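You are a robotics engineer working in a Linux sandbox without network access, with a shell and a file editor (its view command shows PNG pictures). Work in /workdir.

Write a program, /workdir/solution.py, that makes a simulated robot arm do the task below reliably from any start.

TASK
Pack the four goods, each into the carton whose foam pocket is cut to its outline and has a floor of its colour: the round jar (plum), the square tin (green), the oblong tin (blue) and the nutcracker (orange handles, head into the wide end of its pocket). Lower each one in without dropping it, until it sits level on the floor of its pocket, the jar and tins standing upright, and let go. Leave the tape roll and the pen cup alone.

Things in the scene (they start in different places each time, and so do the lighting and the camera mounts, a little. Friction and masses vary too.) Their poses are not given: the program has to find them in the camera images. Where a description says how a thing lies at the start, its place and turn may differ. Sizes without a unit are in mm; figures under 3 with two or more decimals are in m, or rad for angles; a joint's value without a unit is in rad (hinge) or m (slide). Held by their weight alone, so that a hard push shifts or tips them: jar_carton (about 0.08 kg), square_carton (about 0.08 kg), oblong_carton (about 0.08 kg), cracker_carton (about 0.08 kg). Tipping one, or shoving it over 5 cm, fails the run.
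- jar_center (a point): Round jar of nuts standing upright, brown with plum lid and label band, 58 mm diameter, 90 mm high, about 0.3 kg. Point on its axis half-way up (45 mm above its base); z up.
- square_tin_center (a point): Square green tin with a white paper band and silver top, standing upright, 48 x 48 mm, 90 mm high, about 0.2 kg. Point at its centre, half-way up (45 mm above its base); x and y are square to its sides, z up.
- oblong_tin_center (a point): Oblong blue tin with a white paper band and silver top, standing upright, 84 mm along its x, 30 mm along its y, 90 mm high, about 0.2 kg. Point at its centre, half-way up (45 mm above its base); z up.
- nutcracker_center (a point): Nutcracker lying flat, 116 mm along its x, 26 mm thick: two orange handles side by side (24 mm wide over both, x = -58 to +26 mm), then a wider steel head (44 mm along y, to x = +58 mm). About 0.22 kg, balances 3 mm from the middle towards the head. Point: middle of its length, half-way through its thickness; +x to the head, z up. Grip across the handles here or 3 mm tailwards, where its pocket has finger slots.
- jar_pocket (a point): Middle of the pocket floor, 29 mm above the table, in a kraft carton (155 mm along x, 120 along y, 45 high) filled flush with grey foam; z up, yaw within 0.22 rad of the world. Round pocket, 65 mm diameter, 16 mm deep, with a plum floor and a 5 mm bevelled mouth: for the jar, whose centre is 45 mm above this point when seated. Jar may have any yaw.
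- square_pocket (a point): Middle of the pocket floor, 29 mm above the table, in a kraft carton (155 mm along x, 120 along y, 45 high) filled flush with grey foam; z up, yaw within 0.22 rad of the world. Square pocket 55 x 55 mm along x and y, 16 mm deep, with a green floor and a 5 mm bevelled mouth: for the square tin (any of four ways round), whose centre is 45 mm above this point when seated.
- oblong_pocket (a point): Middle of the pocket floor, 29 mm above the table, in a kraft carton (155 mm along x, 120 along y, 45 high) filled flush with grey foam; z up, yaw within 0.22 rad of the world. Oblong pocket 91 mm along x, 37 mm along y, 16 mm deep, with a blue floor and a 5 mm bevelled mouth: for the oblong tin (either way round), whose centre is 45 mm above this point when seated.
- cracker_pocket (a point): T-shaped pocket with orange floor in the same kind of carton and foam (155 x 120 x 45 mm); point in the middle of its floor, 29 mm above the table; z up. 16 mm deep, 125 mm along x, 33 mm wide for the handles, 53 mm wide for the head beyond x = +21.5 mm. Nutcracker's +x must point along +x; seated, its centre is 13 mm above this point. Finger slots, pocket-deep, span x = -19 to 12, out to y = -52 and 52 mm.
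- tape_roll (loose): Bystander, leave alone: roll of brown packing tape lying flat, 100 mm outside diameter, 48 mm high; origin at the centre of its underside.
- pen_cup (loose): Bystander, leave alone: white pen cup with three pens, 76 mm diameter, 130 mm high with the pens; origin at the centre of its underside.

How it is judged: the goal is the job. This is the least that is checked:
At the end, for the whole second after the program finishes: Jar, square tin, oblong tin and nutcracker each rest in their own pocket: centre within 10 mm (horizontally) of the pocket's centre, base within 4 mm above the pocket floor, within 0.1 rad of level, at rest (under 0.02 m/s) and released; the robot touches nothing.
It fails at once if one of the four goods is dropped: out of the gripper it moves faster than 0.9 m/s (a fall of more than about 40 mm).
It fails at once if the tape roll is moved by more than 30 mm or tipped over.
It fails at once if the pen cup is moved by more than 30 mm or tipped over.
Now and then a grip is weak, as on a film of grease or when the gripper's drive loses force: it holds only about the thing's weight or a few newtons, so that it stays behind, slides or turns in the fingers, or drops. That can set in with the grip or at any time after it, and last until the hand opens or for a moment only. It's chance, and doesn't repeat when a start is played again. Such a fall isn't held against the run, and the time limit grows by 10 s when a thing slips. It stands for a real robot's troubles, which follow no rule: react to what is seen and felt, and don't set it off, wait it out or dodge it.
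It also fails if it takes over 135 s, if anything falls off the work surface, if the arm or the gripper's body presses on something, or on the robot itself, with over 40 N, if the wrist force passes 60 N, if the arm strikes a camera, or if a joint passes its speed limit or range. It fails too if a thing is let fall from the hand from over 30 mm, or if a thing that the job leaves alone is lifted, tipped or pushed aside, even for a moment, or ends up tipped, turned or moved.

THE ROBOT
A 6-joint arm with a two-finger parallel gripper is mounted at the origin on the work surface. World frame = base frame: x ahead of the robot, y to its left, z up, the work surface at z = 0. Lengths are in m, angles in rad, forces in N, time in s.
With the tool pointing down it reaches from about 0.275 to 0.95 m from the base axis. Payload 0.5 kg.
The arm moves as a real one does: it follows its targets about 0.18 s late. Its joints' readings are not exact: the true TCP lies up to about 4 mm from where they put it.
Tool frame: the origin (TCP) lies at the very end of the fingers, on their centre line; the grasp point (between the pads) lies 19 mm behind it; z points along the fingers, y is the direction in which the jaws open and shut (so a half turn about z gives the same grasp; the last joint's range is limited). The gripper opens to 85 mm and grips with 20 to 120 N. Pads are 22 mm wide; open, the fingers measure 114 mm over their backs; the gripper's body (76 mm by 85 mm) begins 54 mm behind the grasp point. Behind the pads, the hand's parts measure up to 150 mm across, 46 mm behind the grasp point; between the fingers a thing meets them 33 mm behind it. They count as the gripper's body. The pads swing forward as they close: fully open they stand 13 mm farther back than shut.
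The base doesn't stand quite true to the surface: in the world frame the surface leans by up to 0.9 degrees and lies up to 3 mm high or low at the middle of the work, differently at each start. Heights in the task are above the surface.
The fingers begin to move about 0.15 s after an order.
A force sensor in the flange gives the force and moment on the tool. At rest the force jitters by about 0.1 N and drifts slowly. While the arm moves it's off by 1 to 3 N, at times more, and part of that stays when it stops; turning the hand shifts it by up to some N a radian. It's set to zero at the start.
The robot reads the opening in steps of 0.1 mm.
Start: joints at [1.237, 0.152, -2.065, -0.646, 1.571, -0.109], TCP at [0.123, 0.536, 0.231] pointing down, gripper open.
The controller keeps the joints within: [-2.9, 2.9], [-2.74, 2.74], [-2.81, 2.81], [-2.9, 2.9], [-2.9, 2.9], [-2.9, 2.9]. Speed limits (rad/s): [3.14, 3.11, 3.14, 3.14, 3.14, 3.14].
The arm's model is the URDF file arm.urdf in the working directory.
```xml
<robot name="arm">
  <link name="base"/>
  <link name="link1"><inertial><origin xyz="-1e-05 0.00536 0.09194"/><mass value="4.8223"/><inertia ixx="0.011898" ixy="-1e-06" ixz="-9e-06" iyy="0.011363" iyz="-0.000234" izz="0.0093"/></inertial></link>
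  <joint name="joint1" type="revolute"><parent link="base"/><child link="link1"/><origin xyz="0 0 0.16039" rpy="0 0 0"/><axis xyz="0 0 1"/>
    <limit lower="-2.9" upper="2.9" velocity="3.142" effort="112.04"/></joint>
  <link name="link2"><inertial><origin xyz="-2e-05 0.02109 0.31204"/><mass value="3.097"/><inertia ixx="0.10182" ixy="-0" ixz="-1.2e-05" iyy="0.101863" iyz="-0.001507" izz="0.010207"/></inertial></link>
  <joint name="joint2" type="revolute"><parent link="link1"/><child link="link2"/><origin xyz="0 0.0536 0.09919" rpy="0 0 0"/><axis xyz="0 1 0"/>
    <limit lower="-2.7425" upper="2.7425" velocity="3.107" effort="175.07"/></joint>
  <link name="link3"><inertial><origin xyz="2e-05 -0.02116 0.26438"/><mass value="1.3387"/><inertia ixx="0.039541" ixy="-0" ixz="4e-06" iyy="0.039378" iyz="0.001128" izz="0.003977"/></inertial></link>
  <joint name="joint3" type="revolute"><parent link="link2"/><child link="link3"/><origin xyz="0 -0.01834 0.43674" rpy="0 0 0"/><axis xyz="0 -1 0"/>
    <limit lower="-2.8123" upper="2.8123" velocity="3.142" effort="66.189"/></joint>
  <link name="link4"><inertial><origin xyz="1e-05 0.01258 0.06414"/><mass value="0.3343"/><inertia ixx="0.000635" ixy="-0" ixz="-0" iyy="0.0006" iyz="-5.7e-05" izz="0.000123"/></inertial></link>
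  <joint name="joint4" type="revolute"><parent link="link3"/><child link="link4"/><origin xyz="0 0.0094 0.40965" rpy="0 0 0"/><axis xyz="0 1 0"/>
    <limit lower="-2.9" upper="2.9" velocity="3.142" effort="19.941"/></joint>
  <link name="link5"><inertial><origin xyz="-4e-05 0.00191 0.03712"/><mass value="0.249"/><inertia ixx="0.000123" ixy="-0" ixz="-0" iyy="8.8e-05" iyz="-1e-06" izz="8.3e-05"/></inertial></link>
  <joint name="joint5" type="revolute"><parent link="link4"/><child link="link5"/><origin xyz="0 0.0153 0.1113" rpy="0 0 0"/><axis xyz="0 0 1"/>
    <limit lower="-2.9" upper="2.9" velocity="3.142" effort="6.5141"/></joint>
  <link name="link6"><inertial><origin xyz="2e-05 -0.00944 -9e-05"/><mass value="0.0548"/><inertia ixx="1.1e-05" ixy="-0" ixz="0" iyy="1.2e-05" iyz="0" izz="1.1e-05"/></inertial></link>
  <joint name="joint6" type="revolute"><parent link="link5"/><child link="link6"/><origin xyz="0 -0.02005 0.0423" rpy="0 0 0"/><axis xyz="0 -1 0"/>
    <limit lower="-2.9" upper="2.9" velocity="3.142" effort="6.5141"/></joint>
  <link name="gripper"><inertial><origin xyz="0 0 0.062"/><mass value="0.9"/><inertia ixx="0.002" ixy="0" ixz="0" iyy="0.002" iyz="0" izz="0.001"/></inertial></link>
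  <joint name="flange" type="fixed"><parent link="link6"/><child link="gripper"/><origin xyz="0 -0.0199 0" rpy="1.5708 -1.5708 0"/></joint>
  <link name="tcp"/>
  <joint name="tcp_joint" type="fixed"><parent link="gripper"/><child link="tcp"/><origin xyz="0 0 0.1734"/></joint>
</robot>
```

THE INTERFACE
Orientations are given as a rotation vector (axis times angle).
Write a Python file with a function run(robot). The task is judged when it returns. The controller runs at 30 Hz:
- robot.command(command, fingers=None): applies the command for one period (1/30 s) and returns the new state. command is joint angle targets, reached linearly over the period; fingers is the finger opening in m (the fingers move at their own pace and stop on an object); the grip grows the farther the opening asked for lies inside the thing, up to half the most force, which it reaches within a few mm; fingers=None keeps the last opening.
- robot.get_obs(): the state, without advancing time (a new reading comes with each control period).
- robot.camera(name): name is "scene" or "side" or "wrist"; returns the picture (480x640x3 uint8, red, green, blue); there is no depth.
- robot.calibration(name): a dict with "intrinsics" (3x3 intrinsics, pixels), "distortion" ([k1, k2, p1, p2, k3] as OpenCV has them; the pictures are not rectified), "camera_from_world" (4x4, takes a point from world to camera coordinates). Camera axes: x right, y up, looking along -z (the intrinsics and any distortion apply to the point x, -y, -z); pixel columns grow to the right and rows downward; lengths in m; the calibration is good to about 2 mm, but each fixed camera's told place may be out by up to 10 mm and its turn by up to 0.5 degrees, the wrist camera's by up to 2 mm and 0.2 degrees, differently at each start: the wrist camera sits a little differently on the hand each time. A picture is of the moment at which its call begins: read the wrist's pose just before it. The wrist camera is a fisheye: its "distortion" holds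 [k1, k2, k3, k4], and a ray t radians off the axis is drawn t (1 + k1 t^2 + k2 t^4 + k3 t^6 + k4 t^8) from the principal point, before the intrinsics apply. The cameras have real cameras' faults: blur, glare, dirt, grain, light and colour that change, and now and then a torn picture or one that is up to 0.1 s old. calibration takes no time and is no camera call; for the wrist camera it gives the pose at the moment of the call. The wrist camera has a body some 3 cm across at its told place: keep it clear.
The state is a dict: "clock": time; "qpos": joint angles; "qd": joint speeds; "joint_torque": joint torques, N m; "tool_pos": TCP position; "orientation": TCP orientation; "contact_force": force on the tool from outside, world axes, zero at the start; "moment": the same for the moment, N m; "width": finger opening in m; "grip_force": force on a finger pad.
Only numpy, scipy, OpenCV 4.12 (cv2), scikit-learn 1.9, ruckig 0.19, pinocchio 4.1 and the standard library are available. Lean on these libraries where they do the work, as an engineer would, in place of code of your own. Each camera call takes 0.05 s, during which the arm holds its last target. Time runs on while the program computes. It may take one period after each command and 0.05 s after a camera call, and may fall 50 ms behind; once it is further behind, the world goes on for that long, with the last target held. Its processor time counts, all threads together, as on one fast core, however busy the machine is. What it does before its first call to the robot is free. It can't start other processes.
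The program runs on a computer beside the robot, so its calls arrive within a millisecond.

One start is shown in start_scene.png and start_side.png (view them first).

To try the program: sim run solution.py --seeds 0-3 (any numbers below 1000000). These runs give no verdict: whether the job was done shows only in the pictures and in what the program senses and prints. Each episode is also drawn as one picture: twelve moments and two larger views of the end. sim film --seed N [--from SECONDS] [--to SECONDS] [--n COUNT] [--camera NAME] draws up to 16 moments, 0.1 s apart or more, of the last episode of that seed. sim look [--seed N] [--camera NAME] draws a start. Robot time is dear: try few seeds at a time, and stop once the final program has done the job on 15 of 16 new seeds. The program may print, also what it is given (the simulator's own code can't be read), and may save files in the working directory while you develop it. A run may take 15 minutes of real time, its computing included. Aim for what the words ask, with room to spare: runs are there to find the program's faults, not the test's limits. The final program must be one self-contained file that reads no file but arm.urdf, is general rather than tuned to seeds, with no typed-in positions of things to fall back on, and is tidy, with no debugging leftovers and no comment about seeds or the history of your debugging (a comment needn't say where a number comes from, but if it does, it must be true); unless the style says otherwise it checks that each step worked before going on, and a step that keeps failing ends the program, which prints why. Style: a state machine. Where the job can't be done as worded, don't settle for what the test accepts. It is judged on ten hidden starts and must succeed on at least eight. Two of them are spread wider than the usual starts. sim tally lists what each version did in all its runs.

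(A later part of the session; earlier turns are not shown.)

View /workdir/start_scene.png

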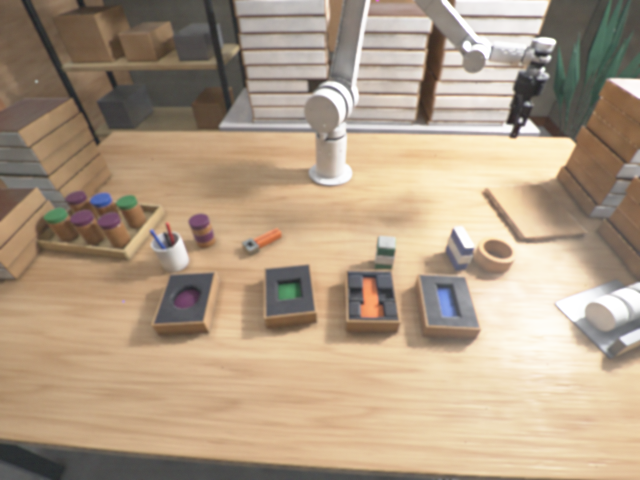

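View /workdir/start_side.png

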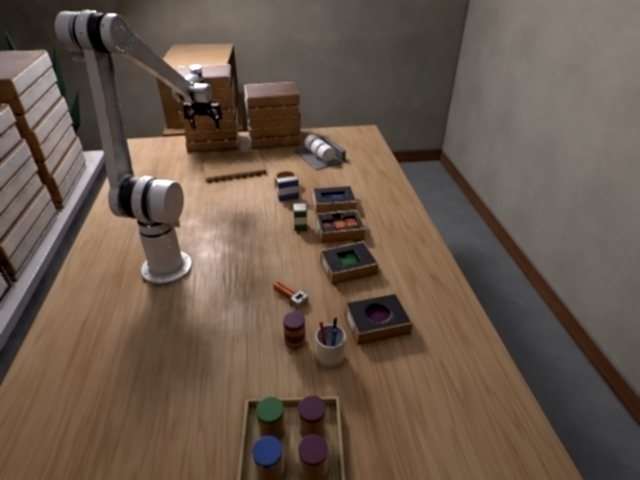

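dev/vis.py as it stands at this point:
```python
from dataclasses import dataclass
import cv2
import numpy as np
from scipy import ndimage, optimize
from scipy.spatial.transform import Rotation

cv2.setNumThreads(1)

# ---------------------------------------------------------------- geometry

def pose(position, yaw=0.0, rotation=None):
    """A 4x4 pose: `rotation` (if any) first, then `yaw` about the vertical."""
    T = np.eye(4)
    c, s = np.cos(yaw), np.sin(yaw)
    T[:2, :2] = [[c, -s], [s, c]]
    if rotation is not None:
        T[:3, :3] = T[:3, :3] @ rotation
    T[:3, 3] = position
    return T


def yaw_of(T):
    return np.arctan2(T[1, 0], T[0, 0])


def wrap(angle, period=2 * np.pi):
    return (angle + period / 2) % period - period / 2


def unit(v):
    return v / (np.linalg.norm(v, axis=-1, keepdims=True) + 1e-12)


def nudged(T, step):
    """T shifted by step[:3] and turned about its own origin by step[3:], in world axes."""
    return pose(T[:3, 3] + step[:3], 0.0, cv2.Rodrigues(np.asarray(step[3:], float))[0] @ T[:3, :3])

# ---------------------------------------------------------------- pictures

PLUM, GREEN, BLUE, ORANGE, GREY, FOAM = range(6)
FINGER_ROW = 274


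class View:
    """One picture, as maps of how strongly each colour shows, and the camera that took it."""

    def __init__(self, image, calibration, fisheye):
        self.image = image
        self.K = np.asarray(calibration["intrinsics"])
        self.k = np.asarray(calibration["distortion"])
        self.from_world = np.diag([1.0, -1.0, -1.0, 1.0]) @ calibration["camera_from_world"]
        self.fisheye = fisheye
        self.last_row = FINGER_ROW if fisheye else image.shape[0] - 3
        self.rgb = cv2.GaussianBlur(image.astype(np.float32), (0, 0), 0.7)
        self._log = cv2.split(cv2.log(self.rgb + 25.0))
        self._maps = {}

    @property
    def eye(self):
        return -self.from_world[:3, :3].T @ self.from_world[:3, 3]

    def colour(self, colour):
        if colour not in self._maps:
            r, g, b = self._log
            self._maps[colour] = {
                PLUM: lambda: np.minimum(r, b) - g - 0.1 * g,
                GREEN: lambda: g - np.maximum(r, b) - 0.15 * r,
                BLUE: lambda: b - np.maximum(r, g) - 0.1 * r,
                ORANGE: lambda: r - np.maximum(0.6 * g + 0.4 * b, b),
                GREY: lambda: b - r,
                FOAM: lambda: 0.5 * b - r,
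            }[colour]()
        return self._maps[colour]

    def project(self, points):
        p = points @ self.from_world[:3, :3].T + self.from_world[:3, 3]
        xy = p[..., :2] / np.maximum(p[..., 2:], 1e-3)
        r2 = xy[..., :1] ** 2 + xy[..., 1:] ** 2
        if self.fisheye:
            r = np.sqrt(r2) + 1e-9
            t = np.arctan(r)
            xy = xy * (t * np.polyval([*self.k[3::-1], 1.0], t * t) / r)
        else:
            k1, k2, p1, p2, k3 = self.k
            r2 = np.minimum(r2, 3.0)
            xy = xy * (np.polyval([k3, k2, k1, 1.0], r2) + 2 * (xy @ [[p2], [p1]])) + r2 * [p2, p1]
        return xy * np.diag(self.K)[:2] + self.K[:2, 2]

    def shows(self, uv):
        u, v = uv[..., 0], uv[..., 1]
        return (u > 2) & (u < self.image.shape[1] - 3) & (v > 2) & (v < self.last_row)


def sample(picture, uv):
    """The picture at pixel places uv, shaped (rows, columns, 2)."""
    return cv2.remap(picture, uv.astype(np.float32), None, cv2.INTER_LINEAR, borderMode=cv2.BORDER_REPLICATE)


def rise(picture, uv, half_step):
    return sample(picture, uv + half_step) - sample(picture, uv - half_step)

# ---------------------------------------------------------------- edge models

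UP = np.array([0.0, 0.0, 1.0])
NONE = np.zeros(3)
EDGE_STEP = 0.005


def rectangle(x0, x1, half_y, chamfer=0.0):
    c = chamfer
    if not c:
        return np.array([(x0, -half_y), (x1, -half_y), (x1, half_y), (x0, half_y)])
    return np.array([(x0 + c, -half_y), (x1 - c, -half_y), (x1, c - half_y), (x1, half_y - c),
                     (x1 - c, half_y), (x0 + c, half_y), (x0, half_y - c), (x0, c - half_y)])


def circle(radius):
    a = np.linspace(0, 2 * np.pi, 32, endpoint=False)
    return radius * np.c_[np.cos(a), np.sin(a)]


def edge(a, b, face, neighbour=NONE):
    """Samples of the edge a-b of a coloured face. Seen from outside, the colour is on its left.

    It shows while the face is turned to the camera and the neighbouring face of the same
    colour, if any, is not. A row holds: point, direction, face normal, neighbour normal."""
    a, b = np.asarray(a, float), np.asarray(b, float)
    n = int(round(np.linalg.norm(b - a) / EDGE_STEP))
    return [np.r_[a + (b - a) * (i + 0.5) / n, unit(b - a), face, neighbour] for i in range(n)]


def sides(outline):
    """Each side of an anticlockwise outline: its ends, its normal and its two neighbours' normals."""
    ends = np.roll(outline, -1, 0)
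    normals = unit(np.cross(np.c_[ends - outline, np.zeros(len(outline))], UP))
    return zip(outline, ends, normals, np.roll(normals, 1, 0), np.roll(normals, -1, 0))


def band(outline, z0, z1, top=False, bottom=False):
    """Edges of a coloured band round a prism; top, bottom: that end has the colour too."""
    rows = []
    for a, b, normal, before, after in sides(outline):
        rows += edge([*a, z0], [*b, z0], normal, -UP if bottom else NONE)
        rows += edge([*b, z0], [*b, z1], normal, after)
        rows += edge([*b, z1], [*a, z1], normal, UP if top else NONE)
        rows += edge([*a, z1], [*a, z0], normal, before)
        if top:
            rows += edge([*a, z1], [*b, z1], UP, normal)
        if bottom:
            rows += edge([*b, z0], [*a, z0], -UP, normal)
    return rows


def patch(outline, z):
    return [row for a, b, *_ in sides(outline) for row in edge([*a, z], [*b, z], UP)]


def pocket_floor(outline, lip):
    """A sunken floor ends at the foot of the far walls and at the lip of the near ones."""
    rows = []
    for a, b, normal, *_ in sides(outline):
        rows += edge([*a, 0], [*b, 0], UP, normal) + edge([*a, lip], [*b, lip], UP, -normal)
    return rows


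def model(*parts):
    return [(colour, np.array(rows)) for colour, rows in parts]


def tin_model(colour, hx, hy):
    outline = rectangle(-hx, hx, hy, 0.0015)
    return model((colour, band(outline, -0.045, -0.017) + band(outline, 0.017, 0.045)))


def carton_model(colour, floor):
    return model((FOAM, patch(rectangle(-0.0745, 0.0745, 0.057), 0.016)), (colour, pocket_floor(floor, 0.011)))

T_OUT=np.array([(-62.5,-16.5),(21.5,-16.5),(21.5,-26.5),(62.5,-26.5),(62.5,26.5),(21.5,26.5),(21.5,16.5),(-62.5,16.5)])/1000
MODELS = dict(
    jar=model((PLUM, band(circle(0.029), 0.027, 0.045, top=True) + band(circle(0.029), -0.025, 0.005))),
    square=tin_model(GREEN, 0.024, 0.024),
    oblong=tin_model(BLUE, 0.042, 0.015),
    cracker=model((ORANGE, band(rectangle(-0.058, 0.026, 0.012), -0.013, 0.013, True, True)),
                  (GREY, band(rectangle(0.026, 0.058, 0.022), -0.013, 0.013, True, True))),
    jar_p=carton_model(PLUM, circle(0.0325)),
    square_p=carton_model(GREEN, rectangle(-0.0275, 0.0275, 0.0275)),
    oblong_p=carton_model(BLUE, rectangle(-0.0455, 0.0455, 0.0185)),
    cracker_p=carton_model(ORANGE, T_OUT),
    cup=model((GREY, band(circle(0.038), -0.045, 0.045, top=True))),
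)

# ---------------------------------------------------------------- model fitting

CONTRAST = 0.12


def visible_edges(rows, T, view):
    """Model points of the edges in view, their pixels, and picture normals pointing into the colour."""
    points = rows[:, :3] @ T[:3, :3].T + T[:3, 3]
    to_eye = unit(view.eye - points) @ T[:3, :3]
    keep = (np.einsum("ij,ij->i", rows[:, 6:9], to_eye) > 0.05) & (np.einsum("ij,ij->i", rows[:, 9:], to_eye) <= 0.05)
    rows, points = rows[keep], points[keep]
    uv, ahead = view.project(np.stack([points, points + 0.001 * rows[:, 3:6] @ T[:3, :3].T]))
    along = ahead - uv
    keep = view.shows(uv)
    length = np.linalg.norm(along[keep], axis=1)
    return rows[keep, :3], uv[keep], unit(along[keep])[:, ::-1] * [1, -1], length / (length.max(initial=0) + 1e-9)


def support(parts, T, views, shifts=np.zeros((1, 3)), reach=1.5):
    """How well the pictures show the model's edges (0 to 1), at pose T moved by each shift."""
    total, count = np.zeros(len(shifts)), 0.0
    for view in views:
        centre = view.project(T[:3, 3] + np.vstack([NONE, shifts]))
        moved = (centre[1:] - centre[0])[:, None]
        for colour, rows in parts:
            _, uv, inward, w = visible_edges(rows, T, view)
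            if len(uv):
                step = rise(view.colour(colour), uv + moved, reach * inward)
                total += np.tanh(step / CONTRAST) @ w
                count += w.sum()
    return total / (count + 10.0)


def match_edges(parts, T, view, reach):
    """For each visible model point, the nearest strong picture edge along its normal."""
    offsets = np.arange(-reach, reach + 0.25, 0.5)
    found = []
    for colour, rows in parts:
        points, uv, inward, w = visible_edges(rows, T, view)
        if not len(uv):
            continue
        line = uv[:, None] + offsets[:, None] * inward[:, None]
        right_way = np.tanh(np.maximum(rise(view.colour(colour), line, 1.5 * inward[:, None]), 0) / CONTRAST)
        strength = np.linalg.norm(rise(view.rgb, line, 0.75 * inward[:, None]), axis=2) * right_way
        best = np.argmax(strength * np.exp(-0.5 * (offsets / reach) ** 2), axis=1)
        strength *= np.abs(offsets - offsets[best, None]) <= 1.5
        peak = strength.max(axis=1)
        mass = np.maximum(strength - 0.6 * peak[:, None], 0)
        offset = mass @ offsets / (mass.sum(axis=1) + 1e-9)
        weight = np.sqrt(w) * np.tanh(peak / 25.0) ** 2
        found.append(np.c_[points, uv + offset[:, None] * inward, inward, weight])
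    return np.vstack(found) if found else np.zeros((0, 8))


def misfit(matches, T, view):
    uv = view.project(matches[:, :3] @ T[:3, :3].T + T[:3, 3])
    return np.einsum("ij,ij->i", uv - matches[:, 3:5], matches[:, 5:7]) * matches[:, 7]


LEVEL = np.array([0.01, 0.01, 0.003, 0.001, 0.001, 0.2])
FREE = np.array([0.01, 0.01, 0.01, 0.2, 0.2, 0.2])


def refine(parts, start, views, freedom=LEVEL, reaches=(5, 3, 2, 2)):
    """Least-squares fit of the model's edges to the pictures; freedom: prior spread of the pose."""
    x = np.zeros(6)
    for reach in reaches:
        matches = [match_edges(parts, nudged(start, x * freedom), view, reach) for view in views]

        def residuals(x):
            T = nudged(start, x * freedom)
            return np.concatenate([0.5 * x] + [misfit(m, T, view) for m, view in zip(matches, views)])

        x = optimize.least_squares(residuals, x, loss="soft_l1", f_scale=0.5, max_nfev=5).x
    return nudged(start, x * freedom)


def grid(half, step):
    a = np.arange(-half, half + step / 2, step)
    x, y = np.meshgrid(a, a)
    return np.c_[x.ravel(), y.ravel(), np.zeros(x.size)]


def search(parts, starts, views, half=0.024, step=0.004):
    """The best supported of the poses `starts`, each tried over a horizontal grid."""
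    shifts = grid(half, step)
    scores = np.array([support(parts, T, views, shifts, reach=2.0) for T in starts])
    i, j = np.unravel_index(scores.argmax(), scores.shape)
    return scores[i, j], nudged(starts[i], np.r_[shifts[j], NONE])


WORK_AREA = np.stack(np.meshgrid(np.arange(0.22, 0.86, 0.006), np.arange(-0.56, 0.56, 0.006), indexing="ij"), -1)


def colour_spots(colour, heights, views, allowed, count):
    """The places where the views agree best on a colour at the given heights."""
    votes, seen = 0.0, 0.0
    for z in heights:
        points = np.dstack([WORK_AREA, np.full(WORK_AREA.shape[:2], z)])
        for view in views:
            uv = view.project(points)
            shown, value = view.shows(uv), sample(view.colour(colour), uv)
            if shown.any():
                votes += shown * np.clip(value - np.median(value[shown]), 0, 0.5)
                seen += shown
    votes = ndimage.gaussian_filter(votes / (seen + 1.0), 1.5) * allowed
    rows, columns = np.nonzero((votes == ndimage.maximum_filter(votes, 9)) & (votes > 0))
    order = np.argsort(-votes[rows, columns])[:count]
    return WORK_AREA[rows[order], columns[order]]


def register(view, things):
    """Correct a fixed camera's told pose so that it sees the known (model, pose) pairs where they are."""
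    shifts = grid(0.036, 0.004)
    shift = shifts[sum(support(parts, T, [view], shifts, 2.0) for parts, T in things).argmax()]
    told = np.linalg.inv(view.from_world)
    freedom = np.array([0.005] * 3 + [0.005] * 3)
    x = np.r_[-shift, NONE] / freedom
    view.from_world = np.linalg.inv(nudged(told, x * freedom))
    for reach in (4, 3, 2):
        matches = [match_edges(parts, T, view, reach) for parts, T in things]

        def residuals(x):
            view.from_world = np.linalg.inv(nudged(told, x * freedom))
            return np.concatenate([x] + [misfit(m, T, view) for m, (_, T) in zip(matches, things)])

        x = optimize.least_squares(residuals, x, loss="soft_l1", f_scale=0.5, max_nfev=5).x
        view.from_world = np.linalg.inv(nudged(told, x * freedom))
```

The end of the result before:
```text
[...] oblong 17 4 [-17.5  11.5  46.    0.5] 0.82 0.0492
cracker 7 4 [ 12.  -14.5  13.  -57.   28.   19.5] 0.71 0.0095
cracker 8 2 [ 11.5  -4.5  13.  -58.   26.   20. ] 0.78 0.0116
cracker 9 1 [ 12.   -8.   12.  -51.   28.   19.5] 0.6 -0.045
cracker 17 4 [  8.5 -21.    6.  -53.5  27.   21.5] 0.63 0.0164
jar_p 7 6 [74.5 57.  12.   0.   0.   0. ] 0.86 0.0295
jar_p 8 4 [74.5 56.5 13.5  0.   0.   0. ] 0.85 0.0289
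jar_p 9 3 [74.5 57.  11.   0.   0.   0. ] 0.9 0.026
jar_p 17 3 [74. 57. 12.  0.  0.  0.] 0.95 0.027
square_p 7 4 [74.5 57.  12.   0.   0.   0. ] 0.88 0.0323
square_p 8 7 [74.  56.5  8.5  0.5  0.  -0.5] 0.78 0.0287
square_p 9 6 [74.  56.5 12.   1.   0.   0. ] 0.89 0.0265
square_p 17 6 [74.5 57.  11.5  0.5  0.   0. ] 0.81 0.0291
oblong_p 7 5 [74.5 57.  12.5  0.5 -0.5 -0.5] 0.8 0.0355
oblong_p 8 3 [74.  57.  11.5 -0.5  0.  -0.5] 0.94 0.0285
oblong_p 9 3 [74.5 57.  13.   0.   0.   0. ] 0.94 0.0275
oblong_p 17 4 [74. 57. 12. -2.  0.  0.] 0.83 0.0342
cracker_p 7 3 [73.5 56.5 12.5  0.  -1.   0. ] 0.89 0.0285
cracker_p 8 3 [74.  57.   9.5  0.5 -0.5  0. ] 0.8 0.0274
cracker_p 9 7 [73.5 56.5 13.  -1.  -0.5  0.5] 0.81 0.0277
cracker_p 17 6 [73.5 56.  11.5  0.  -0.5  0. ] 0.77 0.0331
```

```bash
cd /workdir; cat > dev/t3.py <<'E'
import sys,pickle,time
sys.path.insert(0,'dev')
from vis import *
rows=[]
for s,p in ((0,(.431,.0957,.013)),(24,(.49,.135,.013)),(17,(.506,.282,.013)),(9,(.345,.37,.013))):
    V=[View(x[1],x[2],x[0]=='wrist') for x in pickle.load(open(f'data/survey{s}.pkl','rb'))[0]]
    r=[];q=[]
    for i in (0,1,3,4,5,7,8,10):
        v=V[i];c=v.project(np.array(p));S=230;k=S/(70 if i<6 else 130)
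        M=np.array([[k,0,S/2-k*c[0]],[0,k,S/2-k*c[1]]])
        r.append(cv2.warpAffine(v.image[...,::-1].copy(),M,(S,S),flags=cv2.INTER_CUBIC))
        q.append(cv2.cvtColor(np.clip(cv2.warpAffine(v.colour(ORANGE),M,(S,S))*280,0,255).astype(np.uint8),cv2.COLOR_GRAY2BGR))
    rows+=[np.hstack(r),np.hstack(q)]
cv2.imwrite('m.png',np.vstack(rows))
E
python dev/t3.py
```

View /workdir/m.png

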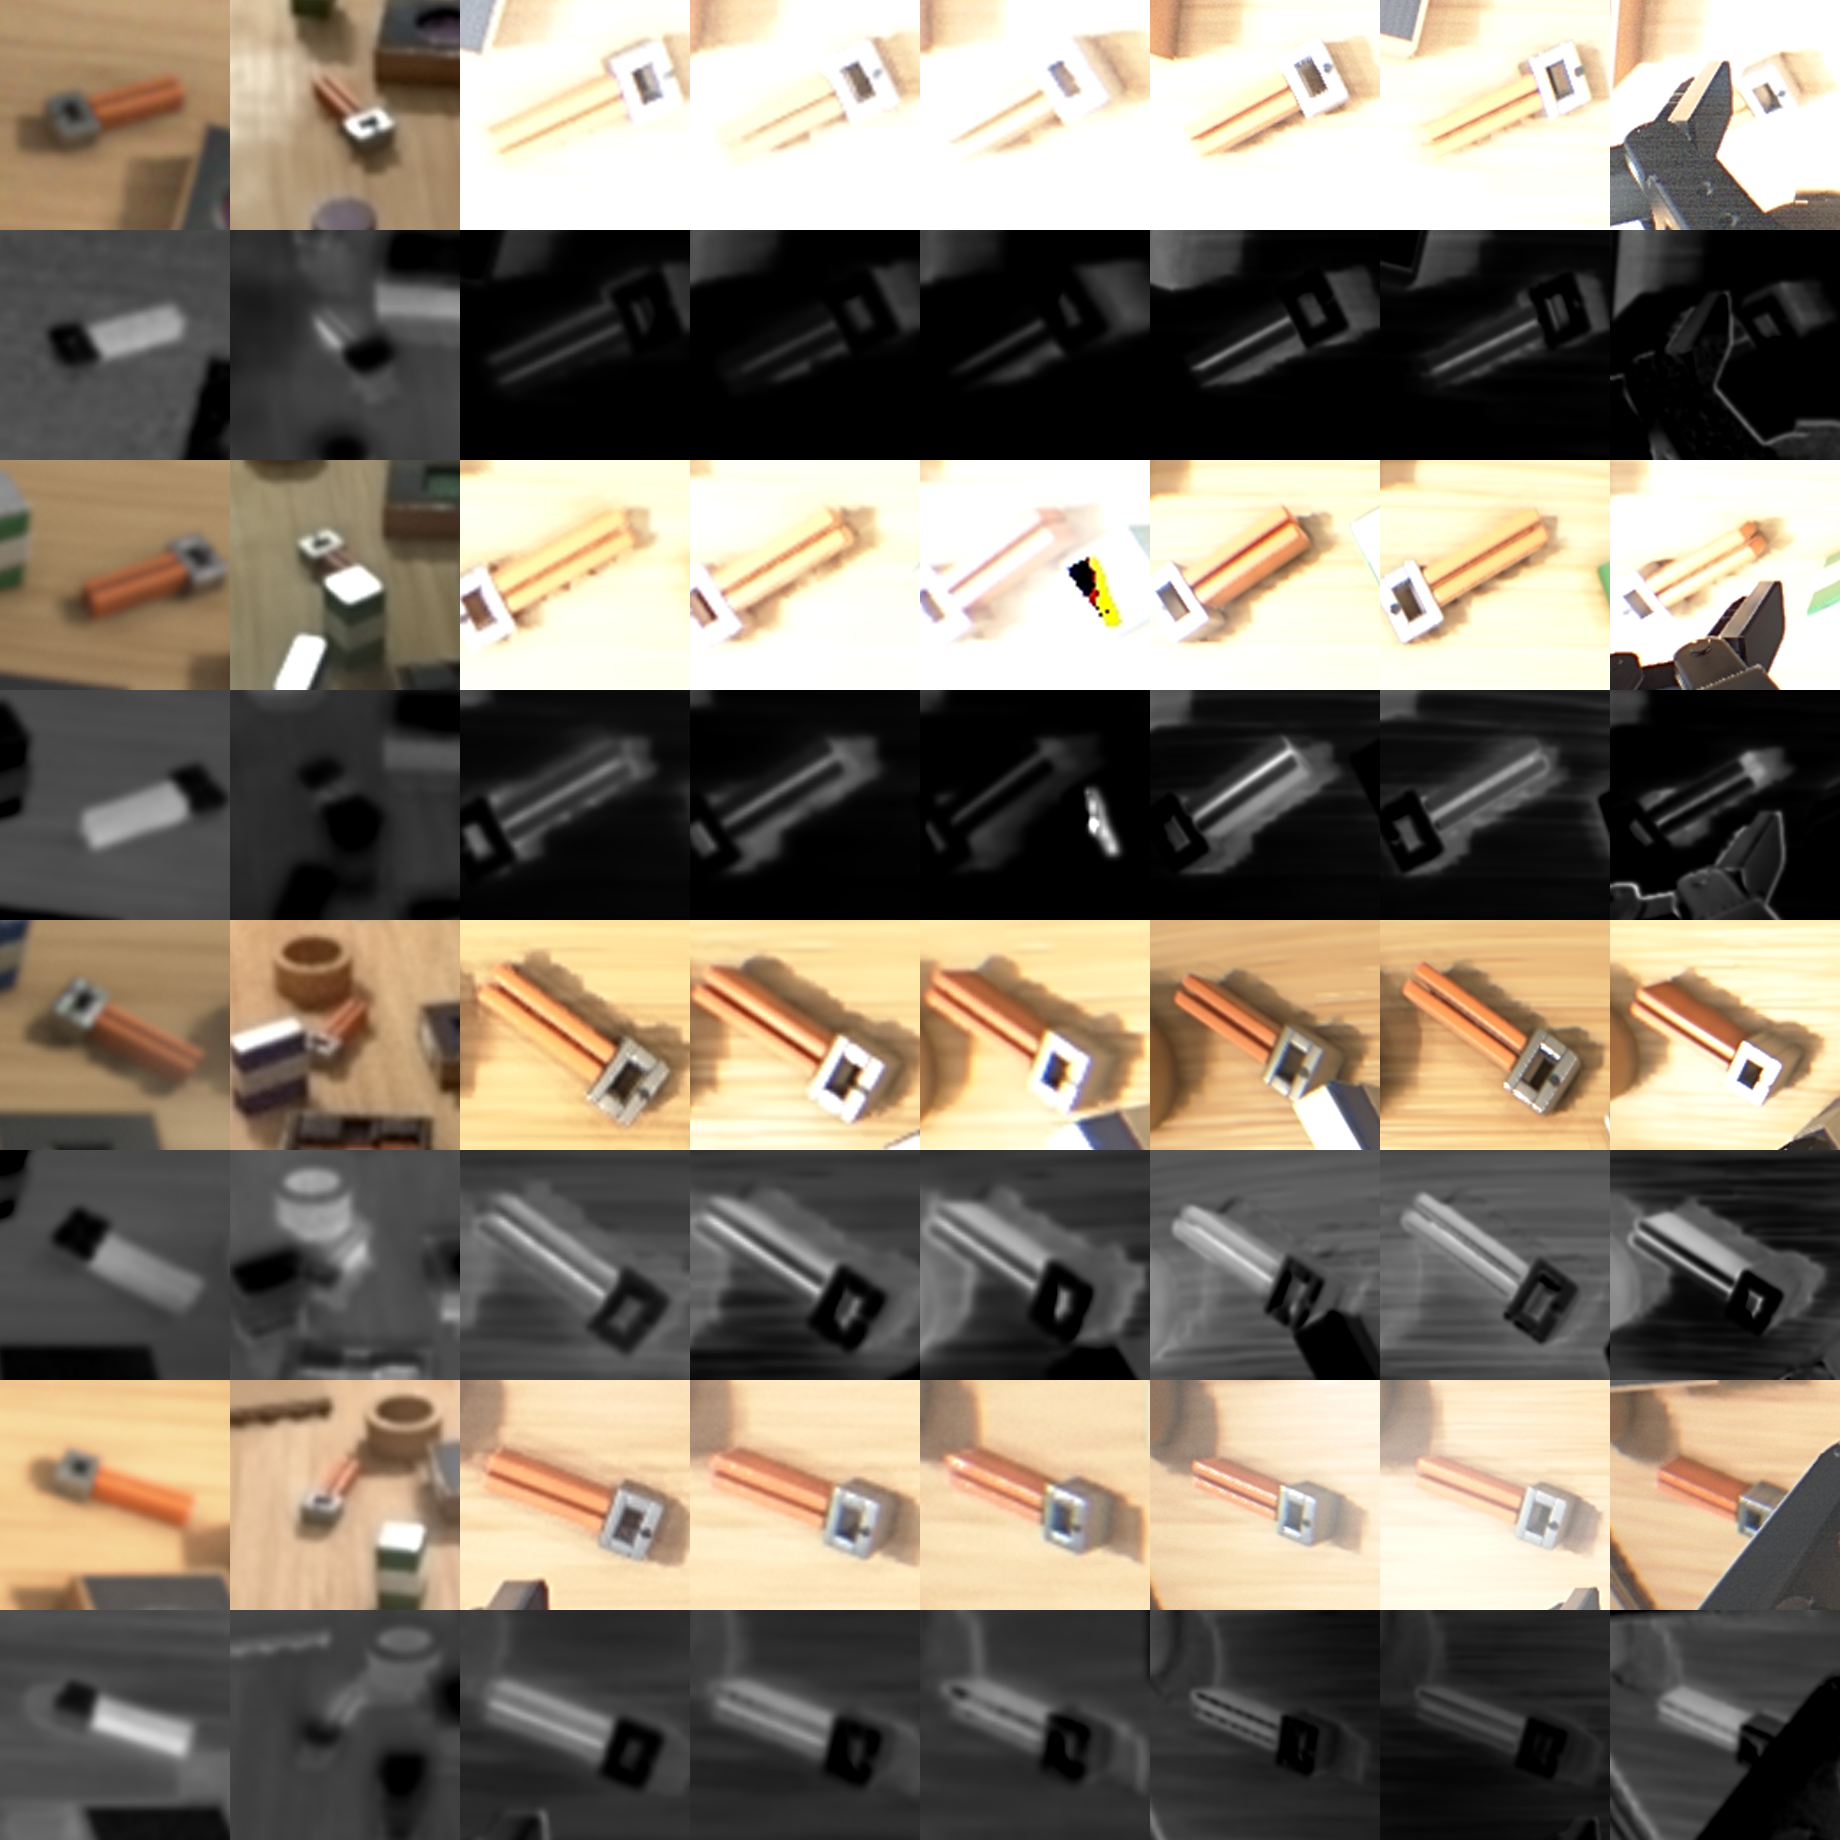

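```bash
cd /workdir; python - <<'E'
s=open('dev/vis.py').read()
s=s.replace("PLUM, GREEN, BLUE, ORANGE, GREY, FOAM = range(6)","PLUM, GREEN, BLUE, ORANGE, GREY, FOAM, DARK = range(7)")
s=s.replace("                FOAM: lambda: 0.5 * b - r,\n","                FOAM: lambda: 0.5 * b - r,\n                DARK: lambda: -0.7 * g,\n")
a=s.index("def tin_model");b=s.index("# ---------------------------------------------------------------- model fitting")
s=s[:a]+'''def tin_model(colour, hx, hy):
    outline = rectangle(-hx, hx, hy, 0.0015)
    upper = [row for row in band(outline, 0.015, 0.045) if row[2] < 0.0449]
    for a, b, normal, *_ in sides(rectangle(0.002 - hx, hx - 0.002, hy - 0.002)):
        upper += edge([*b, 0.045], [*a, 0.045], unit(normal + 0.15 * UP))
    return model((colour, band(outline, -0.045, -0.015) + upper))


def carton_model(colour, floor):
    return model((FOAM, patch(rectangle(-0.0745, 0.0745, 0.057), 0.016)), (colour, pocket_floor(floor, 0.012)))


JAR_MODEL = model((PLUM, band(circle(0.028), 0.027, 0.045, top=True) + band(circle(0.0293), -0.020, 0.008)))
CRACKER_MODEL = model(
    (ORANGE, [row for row in band(rectangle(-0.058, 0.026, 0.012), -0.012, 0.012, True, True) if row[0] < 0.02]),
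    (GREY, band(rectangle(0.0265, 0.058, 0.021), -0.012, 0.012, True, True)),
    (DARK, patch(rectangle(0.034, 0.049, 0.012), 0.012) + patch(rectangle(-0.056, 0.024, 0.0013), 0.011)))
CUP_MODEL = model((GREY, band(circle(0.037), -0.045, 0.045, top=True)))
T_OUTLINE = np.array([(-62.5, -16.5), (21.5, -16.5), (21.5, -26.5), (62.5, -26.5),
                      (62.5, 26.5), (21.5, 26.5), (21.5, 16.5), (-62.5, 16.5)]) / 1000

'''+s[b:]
open('dev/a_vis.py','w').write(s)
E
cat > dev/b_arm.py <<'E'

# ---------------------------------------------------------------- the arm
import pinocchio as pin
import ruckig
PERIOD = 1 / 30
JOINT_LIMITS = np.array([2.9, 2.74, 2.81, 2.9, 2.9, 2.9]) - 0.04
DOWN = np.diag([1.0, -1.0, -1.0])
NEAREST_REACH = 0.29


class StepFailed(Exception):
    """A step did not work; the message says why."""


def hand_down(position, yaw):
    return pose(position, yaw, DOWN)


class Arm:
    def __init__(self, robot):
        self.model = pin.buildModelFromUrdf("arm.urdf")
        self.data = self.model.createData()
        self.tcp = self.model.getFrameId("tcp")
        self.robot = robot
        self.obs = robot.get_obs()
        self.q = np.array(self.obs["qpos"])

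    def forward(self, q):
        pin.framesForwardKinematics(self.model, self.data, q)
        return self.data.oMf[self.tcp].homogeneous.copy()

    def solve(self, T, q):
        q = q.copy()
        for _ in range(40):
            now = self.forward(q)
            error = np.r_[T[:3, 3] - now[:3, 3], pin.log3(T[:3, :3] @ now[:3, :3].T)]
            if np.linalg.norm(error) < 1e-5:
                return q
            J = pin.computeFrameJacobian(self.model, self.data, q, self.tcp, pin.LOCAL_WORLD_ALIGNED)
            step = np.linalg.solve(J.T @ J + 1e-6 * np.eye(6), J.T @ error)
            q += step * min(1.0, 0.4 / np.abs(step).max())
        return None

    def joints_for(self, T):
        """Elbow-up joint angles for a hand pose, or None if it is out of reach."""
        bearing = np.arctan2(T[1, 3], T[0, 3])
        q = self.solve(T, np.array([bearing, 0.2, -2.1, -0.73, np.pi / 2, wrap(bearing - np.arctan2(T[0, 1], -T[1, 1]))]))
        if q is None or np.any(np.abs(wrap(q)) > JOINT_LIMITS):
            return None
        return wrap(q)

    @property
    def target(self):
        return self.forward(self.q)

    @property
    def hand(self):
        return self.forward(np.array(self.obs["qpos"]))

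    def step(self, q=None, fingers=None):
        if q is not None:
            self.q = q
        self.obs = self.robot.command(self.q, fingers)

    def wait(self, seconds):
        for _ in range(round(seconds / PERIOD)):
            self.step()

    def settle(self):
        """Hold until the hand has stood still for a tenth of a second."""
        trail = []
        for _ in range(30):
            trail.append(self.hand[:3] * [0.2, 0.2, 0.2, 1.0])
            if len(trail) > 3 and np.abs(trail[-1] - trail[-4]).max() < 0.0005:
                break
            self.step()

    def force(self, periods=5):
        readings = []
        for _ in range(periods):
            self.step()
            readings.append(self.obs["contact_force"])
        return np.mean(readings, axis=0)

    def move(self, goal, speed=0.5, accel=1.5, stop=None):
        """Take the TCP along a straight line. Returns False if `stop()` cut the move short."""
        q0, q1 = self.q, self.joints_for(goal)
        if q1 is None:
            raise StepFailed(f"the hand cannot reach {goal[:3, 3].round(3)}")
        p0, p1 = self.target[:3, 3], goal[:3, 3]
        span = max(np.linalg.norm(p1 - p0), 0.28 * np.abs(q1 - q0).max(), 1e-4)
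        limits, profile = ruckig.InputParameter(1), ruckig.Trajectory(1)
        limits.target_position = [span]
        limits.max_velocity, limits.max_acceleration, limits.max_jerk = [speed], [accel], [10 * accel]
        ruckig.Ruckig(1).calculate(limits, profile)
        for t in np.arange(PERIOD, profile.duration + PERIOD, PERIOD):
            s = profile.at_time(min(t, profile.duration))[0][0] / span
            between = q0 + s * (q1 - q0)
            T = self.forward(between)
            T[:3, 3] = p0 + s * (p1 - p0)
            q = self.solve(T, between)
            if q is None or np.any(np.abs(q) > JOINT_LIMITS) or np.abs(q - self.q).max() > 2.8 * PERIOD:
                q = between
            self.step(q)
            if stop and stop():
                return False
        return True

    def move_to_height(self, z, **how):
        goal = self.target
        goal[2, 3] = z
        return self.move(goal, **how)

    def feel_down(self, z, speed, threshold):
        """Lower the hand towards height z until something bears on it. Returns whether something did."""
        rest = self.force()[2]

        def touched():
            return self.obs["contact_force"][2] - rest > threshold

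        if self.move_to_height(z, speed=speed, accel=0.3, stop=touched):
            for _ in range(7):
                self.step()
                if touched():
                    break
            else:
                return False
        self.step(self.solve(pose([*self.target[:2, 3], self.hand[2, 3]], 0.0, self.target[:3, :3]), self.q))
        return True

    def set_fingers(self, opening):
        """Order an opening and wait for the fingers to stop."""
        self.step(fingers=opening)
        self.wait(0.2)
        widths = []
        while len(widths) < 60 and (len(widths) < 4 or np.ptp(widths[-4:]) > 0.00025):
            self.step()
            widths.append(self.obs["width"])

    def picture(self, camera, frames=3):
        """The median of a few pictures, which rids it of a torn one."""
        calibration = self.robot.calibration(camera)
        images = [self.robot.camera(camera) for _ in range(frames)]
        if frames == 3:
            a, b, c = images
            images = [np.maximum(np.minimum(a, b), np.minimum(np.maximum(a, b), c))]
        return View(images[0], calibration, camera == "wrist")
E
cat > dev/c_task.py <<'E'

# ---------------------------------------------------------------- the things

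POCKET_FLOOR = 0.029
POCKET_DEPTH = 0.016
CARTON_HALF = np.array([0.0775, 0.060, 0.0225])
CUP_HALF = np.array([0.058, 0.058, 0.065])


@dataclass(eq=False)
class Good:
    name: str
    colour: int
    model: list
    pocket_model: list
    half: np.ndarray
    ways: int
    grip: np.ndarray
    opening: float
    pose: np.ndarray = None
    pocket: np.ndarray = None
    packed: bool = False

    @property
    def round(self):
        return self.ways > 4

    @property
    def seat(self):
        return nudged(self.pocket, [0, 0, self.half[2], 0, 0, 0])


def make_goods():
    tall_grip = np.array([0.0, 0.0, 0.004])
    return [
        Good("square tin", GREEN, tin_model(GREEN, 0.024, 0.024), carton_model(GREEN, rectangle(-0.0275, 0.0275, 0.0275)),
             np.array([0.024, 0.024, 0.045]), 4, tall_grip, 0.074),
        Good("jar", PLUM, JAR_MODEL, carton_model(PLUM, circle(0.0325)),
             np.array([0.029, 0.029, 0.045]), 12, tall_grip, 0.082),
        Good("oblong tin", BLUE, tin_model(BLUE, 0.042, 0.015), carton_model(BLUE, rectangle(-0.0455, 0.0455, 0.0185)),
             np.array([0.042, 0.015, 0.045]), 2, tall_grip, 0.056),
        Good("nutcracker", ORANGE, CRACKER_MODEL, carton_model(ORANGE, T_OUTLINE),
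             np.array([0.058, 0.022, 0.013]), 1, np.array([-0.002, 0.0, -0.008]), 0.050),
    ]


def distance_to_box(points, T, half):
    local = (points - T[:3, 3]) @ T[:3, :3]
    return np.linalg.norm(np.maximum(np.abs(local) - half, 0), axis=-1)


def hand_points(opening):
    """Points on the outside of the fingers, knuckles, body and camera, in the tool frame."""
    back = opening / 2 + 0.0145
    levels = [(0.011, back, 0.0), (0.014, back + 0.004, -0.03), (0.02, back + 0.018, -0.05), (0.02, back + 0.018, -0.08),
              (0.038, 0.043, -0.073), (0.038, 0.043, -0.12)]
    points = [(i * x, j * y, z) for x, y, z in levels for i in (-1, 0, 1) for j in (-1, 1)]
    return np.array(points + [(0.088, y, -0.127) for y in (-0.022, 0.01)])


def locate(parts, colour, rests, views, spot_views, allowed):
    """Find a thing anywhere in the allowed area. rests: the poses it may have, about a spot of its colour."""
    height = rests[0][2, 3]
    spots = np.vstack([colour_spots(colour, height * np.array([0.4, 1.6]), some, allowed, 4) for some in spot_views])
    _, first = np.unique(np.round(spots / 0.02), axis=0, return_index=True)
    found = [search(parts, [pose([*xy, 0]) @ T for T in rests], views) for xy in spots[first]]
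    found.sort(key=lambda f: -f[0])
    fits = [refine(parts, T, views) for _, T in found[:2]]
    return max(((support(parts, T, views)[0], T) for T in fits), key=lambda f: f[0])


LOOK_HEIGHT = 0.165
CAMERA_AHEAD = 0.07


class Packer:
    def __init__(self, robot):
        self.goods = make_goods()
        self.arm = Arm(robot)

    def say(self, text):
        print(f"{self.arm.obs['clock']:6.1f} s  {text}")

    def travel(self, goal):
        if self.arm.target[2, 3] < LOOK_HEIGHT - 0.005:
            self.arm.move_to_height(LOOK_HEIGHT)
        self.arm.move(goal)

    def look_from(self, goal):
        self.travel(goal)
        self.arm.settle()
        return self.arm.picture("wrist")

    def look_at(self, T, yaw, aside=0.0):
        xy = (pose(T[:3, 3], yaw) @ [-CAMERA_AHEAD, aside, 0, 1])[:2]
        xy *= max(1.0, NEAREST_REACH / np.linalg.norm(xy))
        for turn in (0, 0.15, -0.15, 0.3, -0.3, 0.6):
            goal = hand_down([*xy, LOOK_HEIGHT], yaw + turn)
            if self.arm.joints_for(goal) is not None:
                break
        return self.look_from(goal)

    def obstacles(self, but):
        boxes = [(nudged(g.pocket, [0, 0, -0.0065, 0, 0, 0]), CARTON_HALF) for g in self.goods if g is not but]
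        boxes += [(g.pose, g.half) for g in self.goods if g is not but]
        return boxes + [(self.cup, CUP_HALF)]

    def clearance(self, hand, good):
        points = hand_points(good.opening) @ hand[:3, :3].T + hand[:3, 3]
        return min(distance_to_box(points, *box).min() for box in self.obstacles(good))

    def survey(self):
        scene = self.arm.picture("scene")
        wrist = [self.look_from(hand_down([0.46, y, 0.36], 0.0)) for y in (0.25, 0.0, -0.25)]
        allowed = np.ones(WORK_AREA.shape[:2], bool)
        floor = np.dstack([WORK_AREA, np.full(allowed.shape, POCKET_FLOOR)])
        for g in self.goods:
            ahead = (-0.02, 0.02) if g.colour == ORANGE else (0.0,)
            rests = [pose([x, 0, POCKET_FLOOR], yaw) for yaw in (-0.2, -0.1, 0, 0.1, 0.2) for x in ahead]
            score, g.pocket = locate(g.pocket_model, g.colour, rests, wrist, [wrist, [scene]], allowed)
            allowed &= distance_to_box(floor, g.pocket, CARTON_HALF) > 0.008
            self.say(f"pocket {g.name} {score:.2f} {g.pocket[:3,3].round(4)} {yaw_of(g.pocket):.3f}")
        register(scene, [(g.pocket_model, g.pocket) for g in self.goods])
        views = wrist + [scene, scene]
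        for g in self.goods:
            yaws = [0.0] if g.round else np.arange(0, 2 * np.pi / g.ways - 0.01, np.pi / 14)
            rests = [pose(NONE, yaw) @ pose([0.016 * (g.colour == ORANGE), 0, g.half[2]]) for yaw in yaws]
            score, g.pose = locate(g.model, g.colour, rests, views, [views, [scene]], allowed)
            self.say(f"{g.name} {score:.2f} {g.pose[:3,3].round(4)} {yaw_of(g.pose):.3f}")
        score, cup = locate(CUP_MODEL, GREY, [pose([0, 0, 0.045])], views, [views, [scene]], allowed)
        self.cup = pose([*cup[:2, 3], 0.065])
        self.say(f"cup {score:.2f} {cup[:3,3].round(4)}")

    def plans(self, g):
        turns = np.arange(max(g.ways, 2)) * 2 * np.pi / max(g.ways, 2)
        def options(T):
            out=[]
            for turn in turns:
                hand = hand_down((T @ [*g.grip, 1])[:3], yaw_of(T) + turn)
                q = self.arm.joints_for(hand)
                out.append(np.inf if q is None else 0.1 * q[5] ** 2 + 200 * max(0.025 - self.clearance(hand, g), 0))
            return np.array(out)
        a, b = options(g.pose), options(g.seat)
        if g.ways == 1:
            i = j = np.argmin(a + b)
        else:
            i, j = a.argmin(), b.argmin()
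        return a[i] + b[j], turns[i], turns[j]

    def run(self):
        arm=self.arm
        self.survey()
        for g in self.goods:
            cost, ta, tb = self.plans(g)
            self.say(f"== {g.name} {cost:.2f} {ta:.2f} {tb:.2f}")
            arm.step(fingers=g.opening)
            v = self.look_at(g.pocket, yaw_of(g.pocket) + tb)
            old=g.pocket; g.pocket = refine(g.pocket_model, g.pocket, [v], reaches=(8,4,2,2))
            self.say(f"pocket {support(g.pocket_model,g.pocket,[v])} {(g.pocket-old)[:3,3].round(4)}")
            yaw=yaw_of(g.pose)+ta
            vs=[self.look_at(g.pose,yaw,a) for a in (0.08,-0.08)]
            old=g.pose; g.pose=refine(g.model,g.pose,vs,reaches=(8,4,2,2))
            if g.round: g.pose=pose(g.pose[:3,3],yaw_of(old))
            self.say(f"good {support(g.model,g.pose,vs)} {(g.pose-old)[:3,3].round(4)} {yaw_of(g.pose)-yaw_of(old):.3f}")
            hand=hand_down((g.pose@[*g.grip,1])[:3],yaw_of(g.pose)+ta)
            arm.move(hand_down([*hand[:2,3],LOOK_HEIGHT-.02],yaw_of(hand)))
            arm.move_to_height(hand[2,3]+.012,speed=.2); arm.settle()
            t=arm.feel_down(hand[2,3],.03,5); arm.settle()
            f0=arm.force()
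            arm.set_fingers(0.0); f1=arm.force()
            arm.picture('wrist',1)
            self.say(f"grip {t} {arm.obs['width']} {arm.obs['grip_force']:.1f} {f1-f0}")
            arm.move_to_height(hand[2,3]+.015,speed=.1); arm.settle(); f2=arm.force()
            arm.picture('wrist',1)
            self.say(f"lifted {arm.obs['width']} {arm.obs['grip_force']:.1f} {f2-f0}")
            place=hand_down((g.seat@[*g.grip,1])[:3],yaw_of(g.seat)+tb)
            z=hand[2,3]+.14
            arm.move_to_height(z,speed=.3); arm.picture('wrist',1)
            arm.move(hand_down([*place[:2,3],z],yaw_of(place)),speed=.4,accel=1.); arm.picture('wrist',1)
            arm.move_to_height(place[2,3]+.026,speed=.3); arm.settle(); arm.picture('wrist',1)
            t=arm.feel_down(place[2,3]+.006,.025,4)
            if not t: t=arm.feel_down(place[2,3]-.008,.012,3)
            arm.settle(); arm.picture('wrist',1)
            self.say(f"placed {t} dz {arm.hand[2,3]-place[2,3]:.4f} {arm.obs['width']} {arm.obs['grip_force']:.1f}")
            arm.set_fingers(arm.obs['width']+.016)
            v=self.look_at(g.pocket,yaw_of(place))
            P=refine(g.pocket_model[:1],g.pocket,[v]); G=refine(g.model,g.seat,[v])
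            self.say(f"verify carton moved {(P-g.pocket)[:3,3].round(4)} good {(G-g.seat)[:3,3].round(4)} {support(g.model,G,[v])}")
            g.pose=g.seat


def run(robot):
    Packer(robot).run()
E
cat > dev/rec.py <<'E'

_run=run
def run(robot):
    import pickle,time
    class P:
        def __init__(s): s.log=[];s.shots=[];s.n=0
        def command(s,q,fingers=None):
            o=robot.command(q,fingers); s.log.append((np.array(q),fingers,o)); return o
        def get_obs(s): return robot.get_obs()
        def calibration(s,n): return robot.calibration(n)
        def camera(s,n):
            o=robot.get_obs();c=robot.calibration(n);im=robot.camera(n);s.shots.append((n,im,c,o));return im
    p=P()
    try: _run(p)
    finally: pickle.dump((p.shots,p.log),open(f'data/r_{time.time_ns()}.pkl','wb'))
E
cat > dev/go.sh <<'E'
cd /workdir
for s in "$@"; do sim run dev/run.py --seeds $s; mv data/r_*.pkl data/run$s.pkl; done
E
cat dev/a_vis.py dev/b_arm.py dev/c_task.py dev/rec.py > dev/run.py; time bash dev/go.sh 0
```

```text
seed 0: stopped at 76.10 s: the program stopped with an error, or used up its computing time (76.1 s, 2.57 s of it while the program computed)
  peaks (forces smoothed over 0.04 s; joint_speed as a share of its limit): {'wrist_N': 9.26, 'joint_speed': 0.56}
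  printed:
    Traceback (most recent call last):
      File "/workdir/dev/run.py", line 674, in run
        finally: pickle.dump((p.shots,p.log),open(f'data/r_{time.time_ns()}.pkl','wb'))
                 ~~~~~~~~~~~^^^^^^^^^^^^^^^^^^^^^^^^^^^^^^^^^^^^^^^^^^^^^^^^^^^^^^^^^^^
    OSError: [Errno 27] File too large
       5.0 s  pocket square tin 0.51 [0.61   0.3717 0.0324] 0.094
       5.0 s  pocket jar 0.59 [0.5575 0.2052 0.0317] -0.222
       5.0 s  pocket oblong tin 0.88 [ 0.6045 -0.3534  0.0268] -0.224
       5.0 s  pocket nutcracker 0.71 [ 0.6872 -0.1454  0.0296] -0.147
       5.0 s  square tin 0.40 [0.4182 0.3225 0.0558] 1.254
       5.0 s  jar 0.75 [ 0.4108 -0.1594  0.0481] 0.580
       5.0 s  oblong tin 0.73 [ 0.4595 -0.3218  0.0464] 1.204
       5.0 s  nutcracker 0.47 [0.4362 0.0969 0.02  ] -1.099
       5.0 s  cup 0.63 [ 0.5307 -0.4672  0.04  ]
       5.0 s  == square tin 0.06 0.00 0.00
       9.9 s  pocket [0.77266786] [-0.0003 -0.0017 -0.002 ]
      13.0 s  good [0.18814603] [-0.0018 -0.0026 -0.0053] 0.001
      16.7 s  grip False 0.047335999999999996 63.6 [-0.01938844  0.03807987  2.66118415]
      17.6 s  lifted 0.047335999999999996 63.1 [-0.31716442 -0.59175548 -3.1051908 ]
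      22.7 s  placed True dz 0.0047 0.047335999999999996 63.6
      24.8 s  verify carton moved [ 0. -0. -0.] good [-0.0002  0.0014  0.    ] [0.35722789]
      24.8 s  == jar 0.00 5.24 0.52
      26.3 s  pocket [0.81796522] [ 0.0006 -0.0022 -0.0024]
      29.0 s  good [0.56306893] [ 0.002  -0.0008 -0.0012] 0.000
      32.8 s  grip False 0.056852 63.6 [-0.31416118 -0.458245    2.81345543]
      33.6 s  lifted 0.056852 64.2 [ 0.15664967  0.12958479 -3.32669811]
      39.0 s  placed True dz 0.0048 0.056852 64.9
      41.0 s  verify carton moved [-0.0001 -0.0001  0.0006] good [-0.0002 -0.0001  0.005 ] [0.49016588]
      41.0 s  == oblong tin 4.95 3.14 0.00
      43.1 s  pocket [0.85337535] [ 0.0029 -0.0007 -0.0026]
      46.7 s  good [0.37153622] [ 0.0045  0.0017 -0.003 ] -0.005
      50.4 s  grip False 0.029402 59.9 [0.26967198 0.22665256 2.63650631]
      51.2 s  lifted 0.029402 59.4 [-0.20242654 -0.19594943 -2.28561001]
      56.9 s  placed True dz 0.0031 0.029402 60.0
      59.0 s  verify carton moved [ 0.     -0.0003  0.    ] good [0.0006 0.0029 0.    ] [0.54358145]
      59.0 s  == nutcracker 0.41 0.00 0.00
      60.4 s  pocket [0.67065446] [ 0.0019 -0.0006 -0.0044]
      63.6 s  good [0.55402715] [ 0.0015 -0.0007 -0.0033] -0.019
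      67.5 s  grip False 0.022692 60.5 [-0.05444829  0.06437927  0.5263881 ]
      68.5 s  lifted 0.022692 60.2 [ 0.16501217 -0.21851687 -2.48418003]
      73.8 s  placed True dz 0.0054 0.022692 61.0
      76.0 s  verify carton moved [ 0.0001  0.0001 -0.0005] good [-0.0005  0.0013  0.0081] [0.29883872]
seed 0 drawn, picture: /workdir/pics/film_8_0.png
1 run

real	1m49.761s
user	0m0.037s
sys	0m0.008s
```

View /workdir/pics/film_8_0.png

```bash
cd /workdir; ls -la data | grep run; sim tally
```

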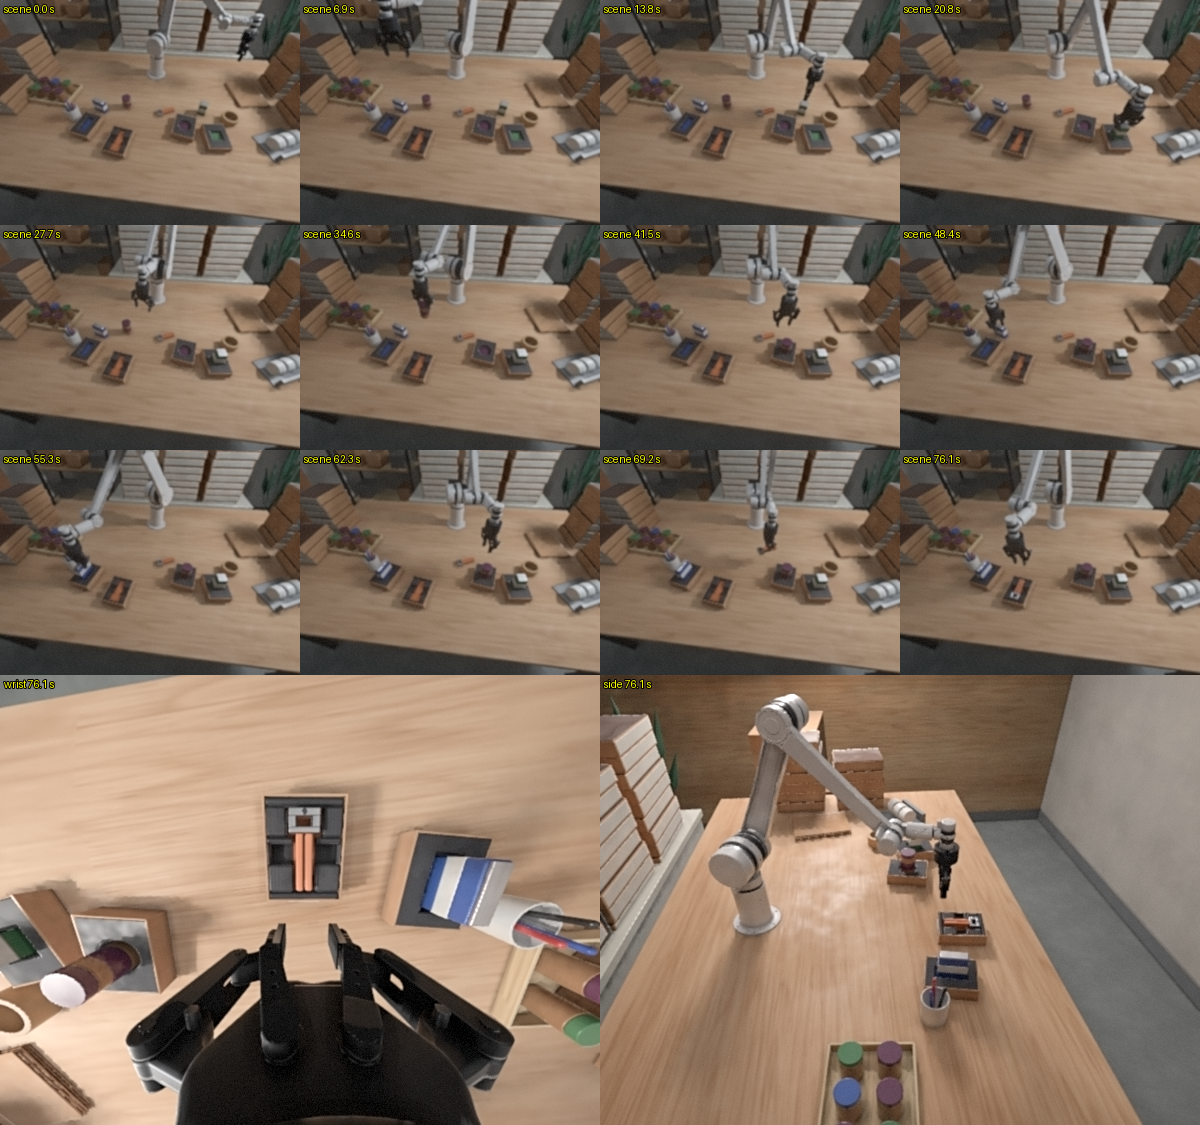

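```text
-rw-r--r-- 1 agent agent 67108864 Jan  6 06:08 run0.pkl
version 1, dev/p0.py: 1 runs, on seeds 0; peak wrist force 0 N, highest fall 0 mm, largest shift of a thing to be left alone 0 mm
version 2, dev/p1.py: 6 runs, on seeds 0,7-9,17,24; peak wrist force 2 N, highest fall 0 mm, largest shift of a thing to be left alone 0 mm
version 3, dev/run.py: 1 runs, on seeds 0; peak wrist force 9 N, highest fall 0 mm, largest shift of a thing to be left alone 0 mm
The program as it stands hasn't run.
```

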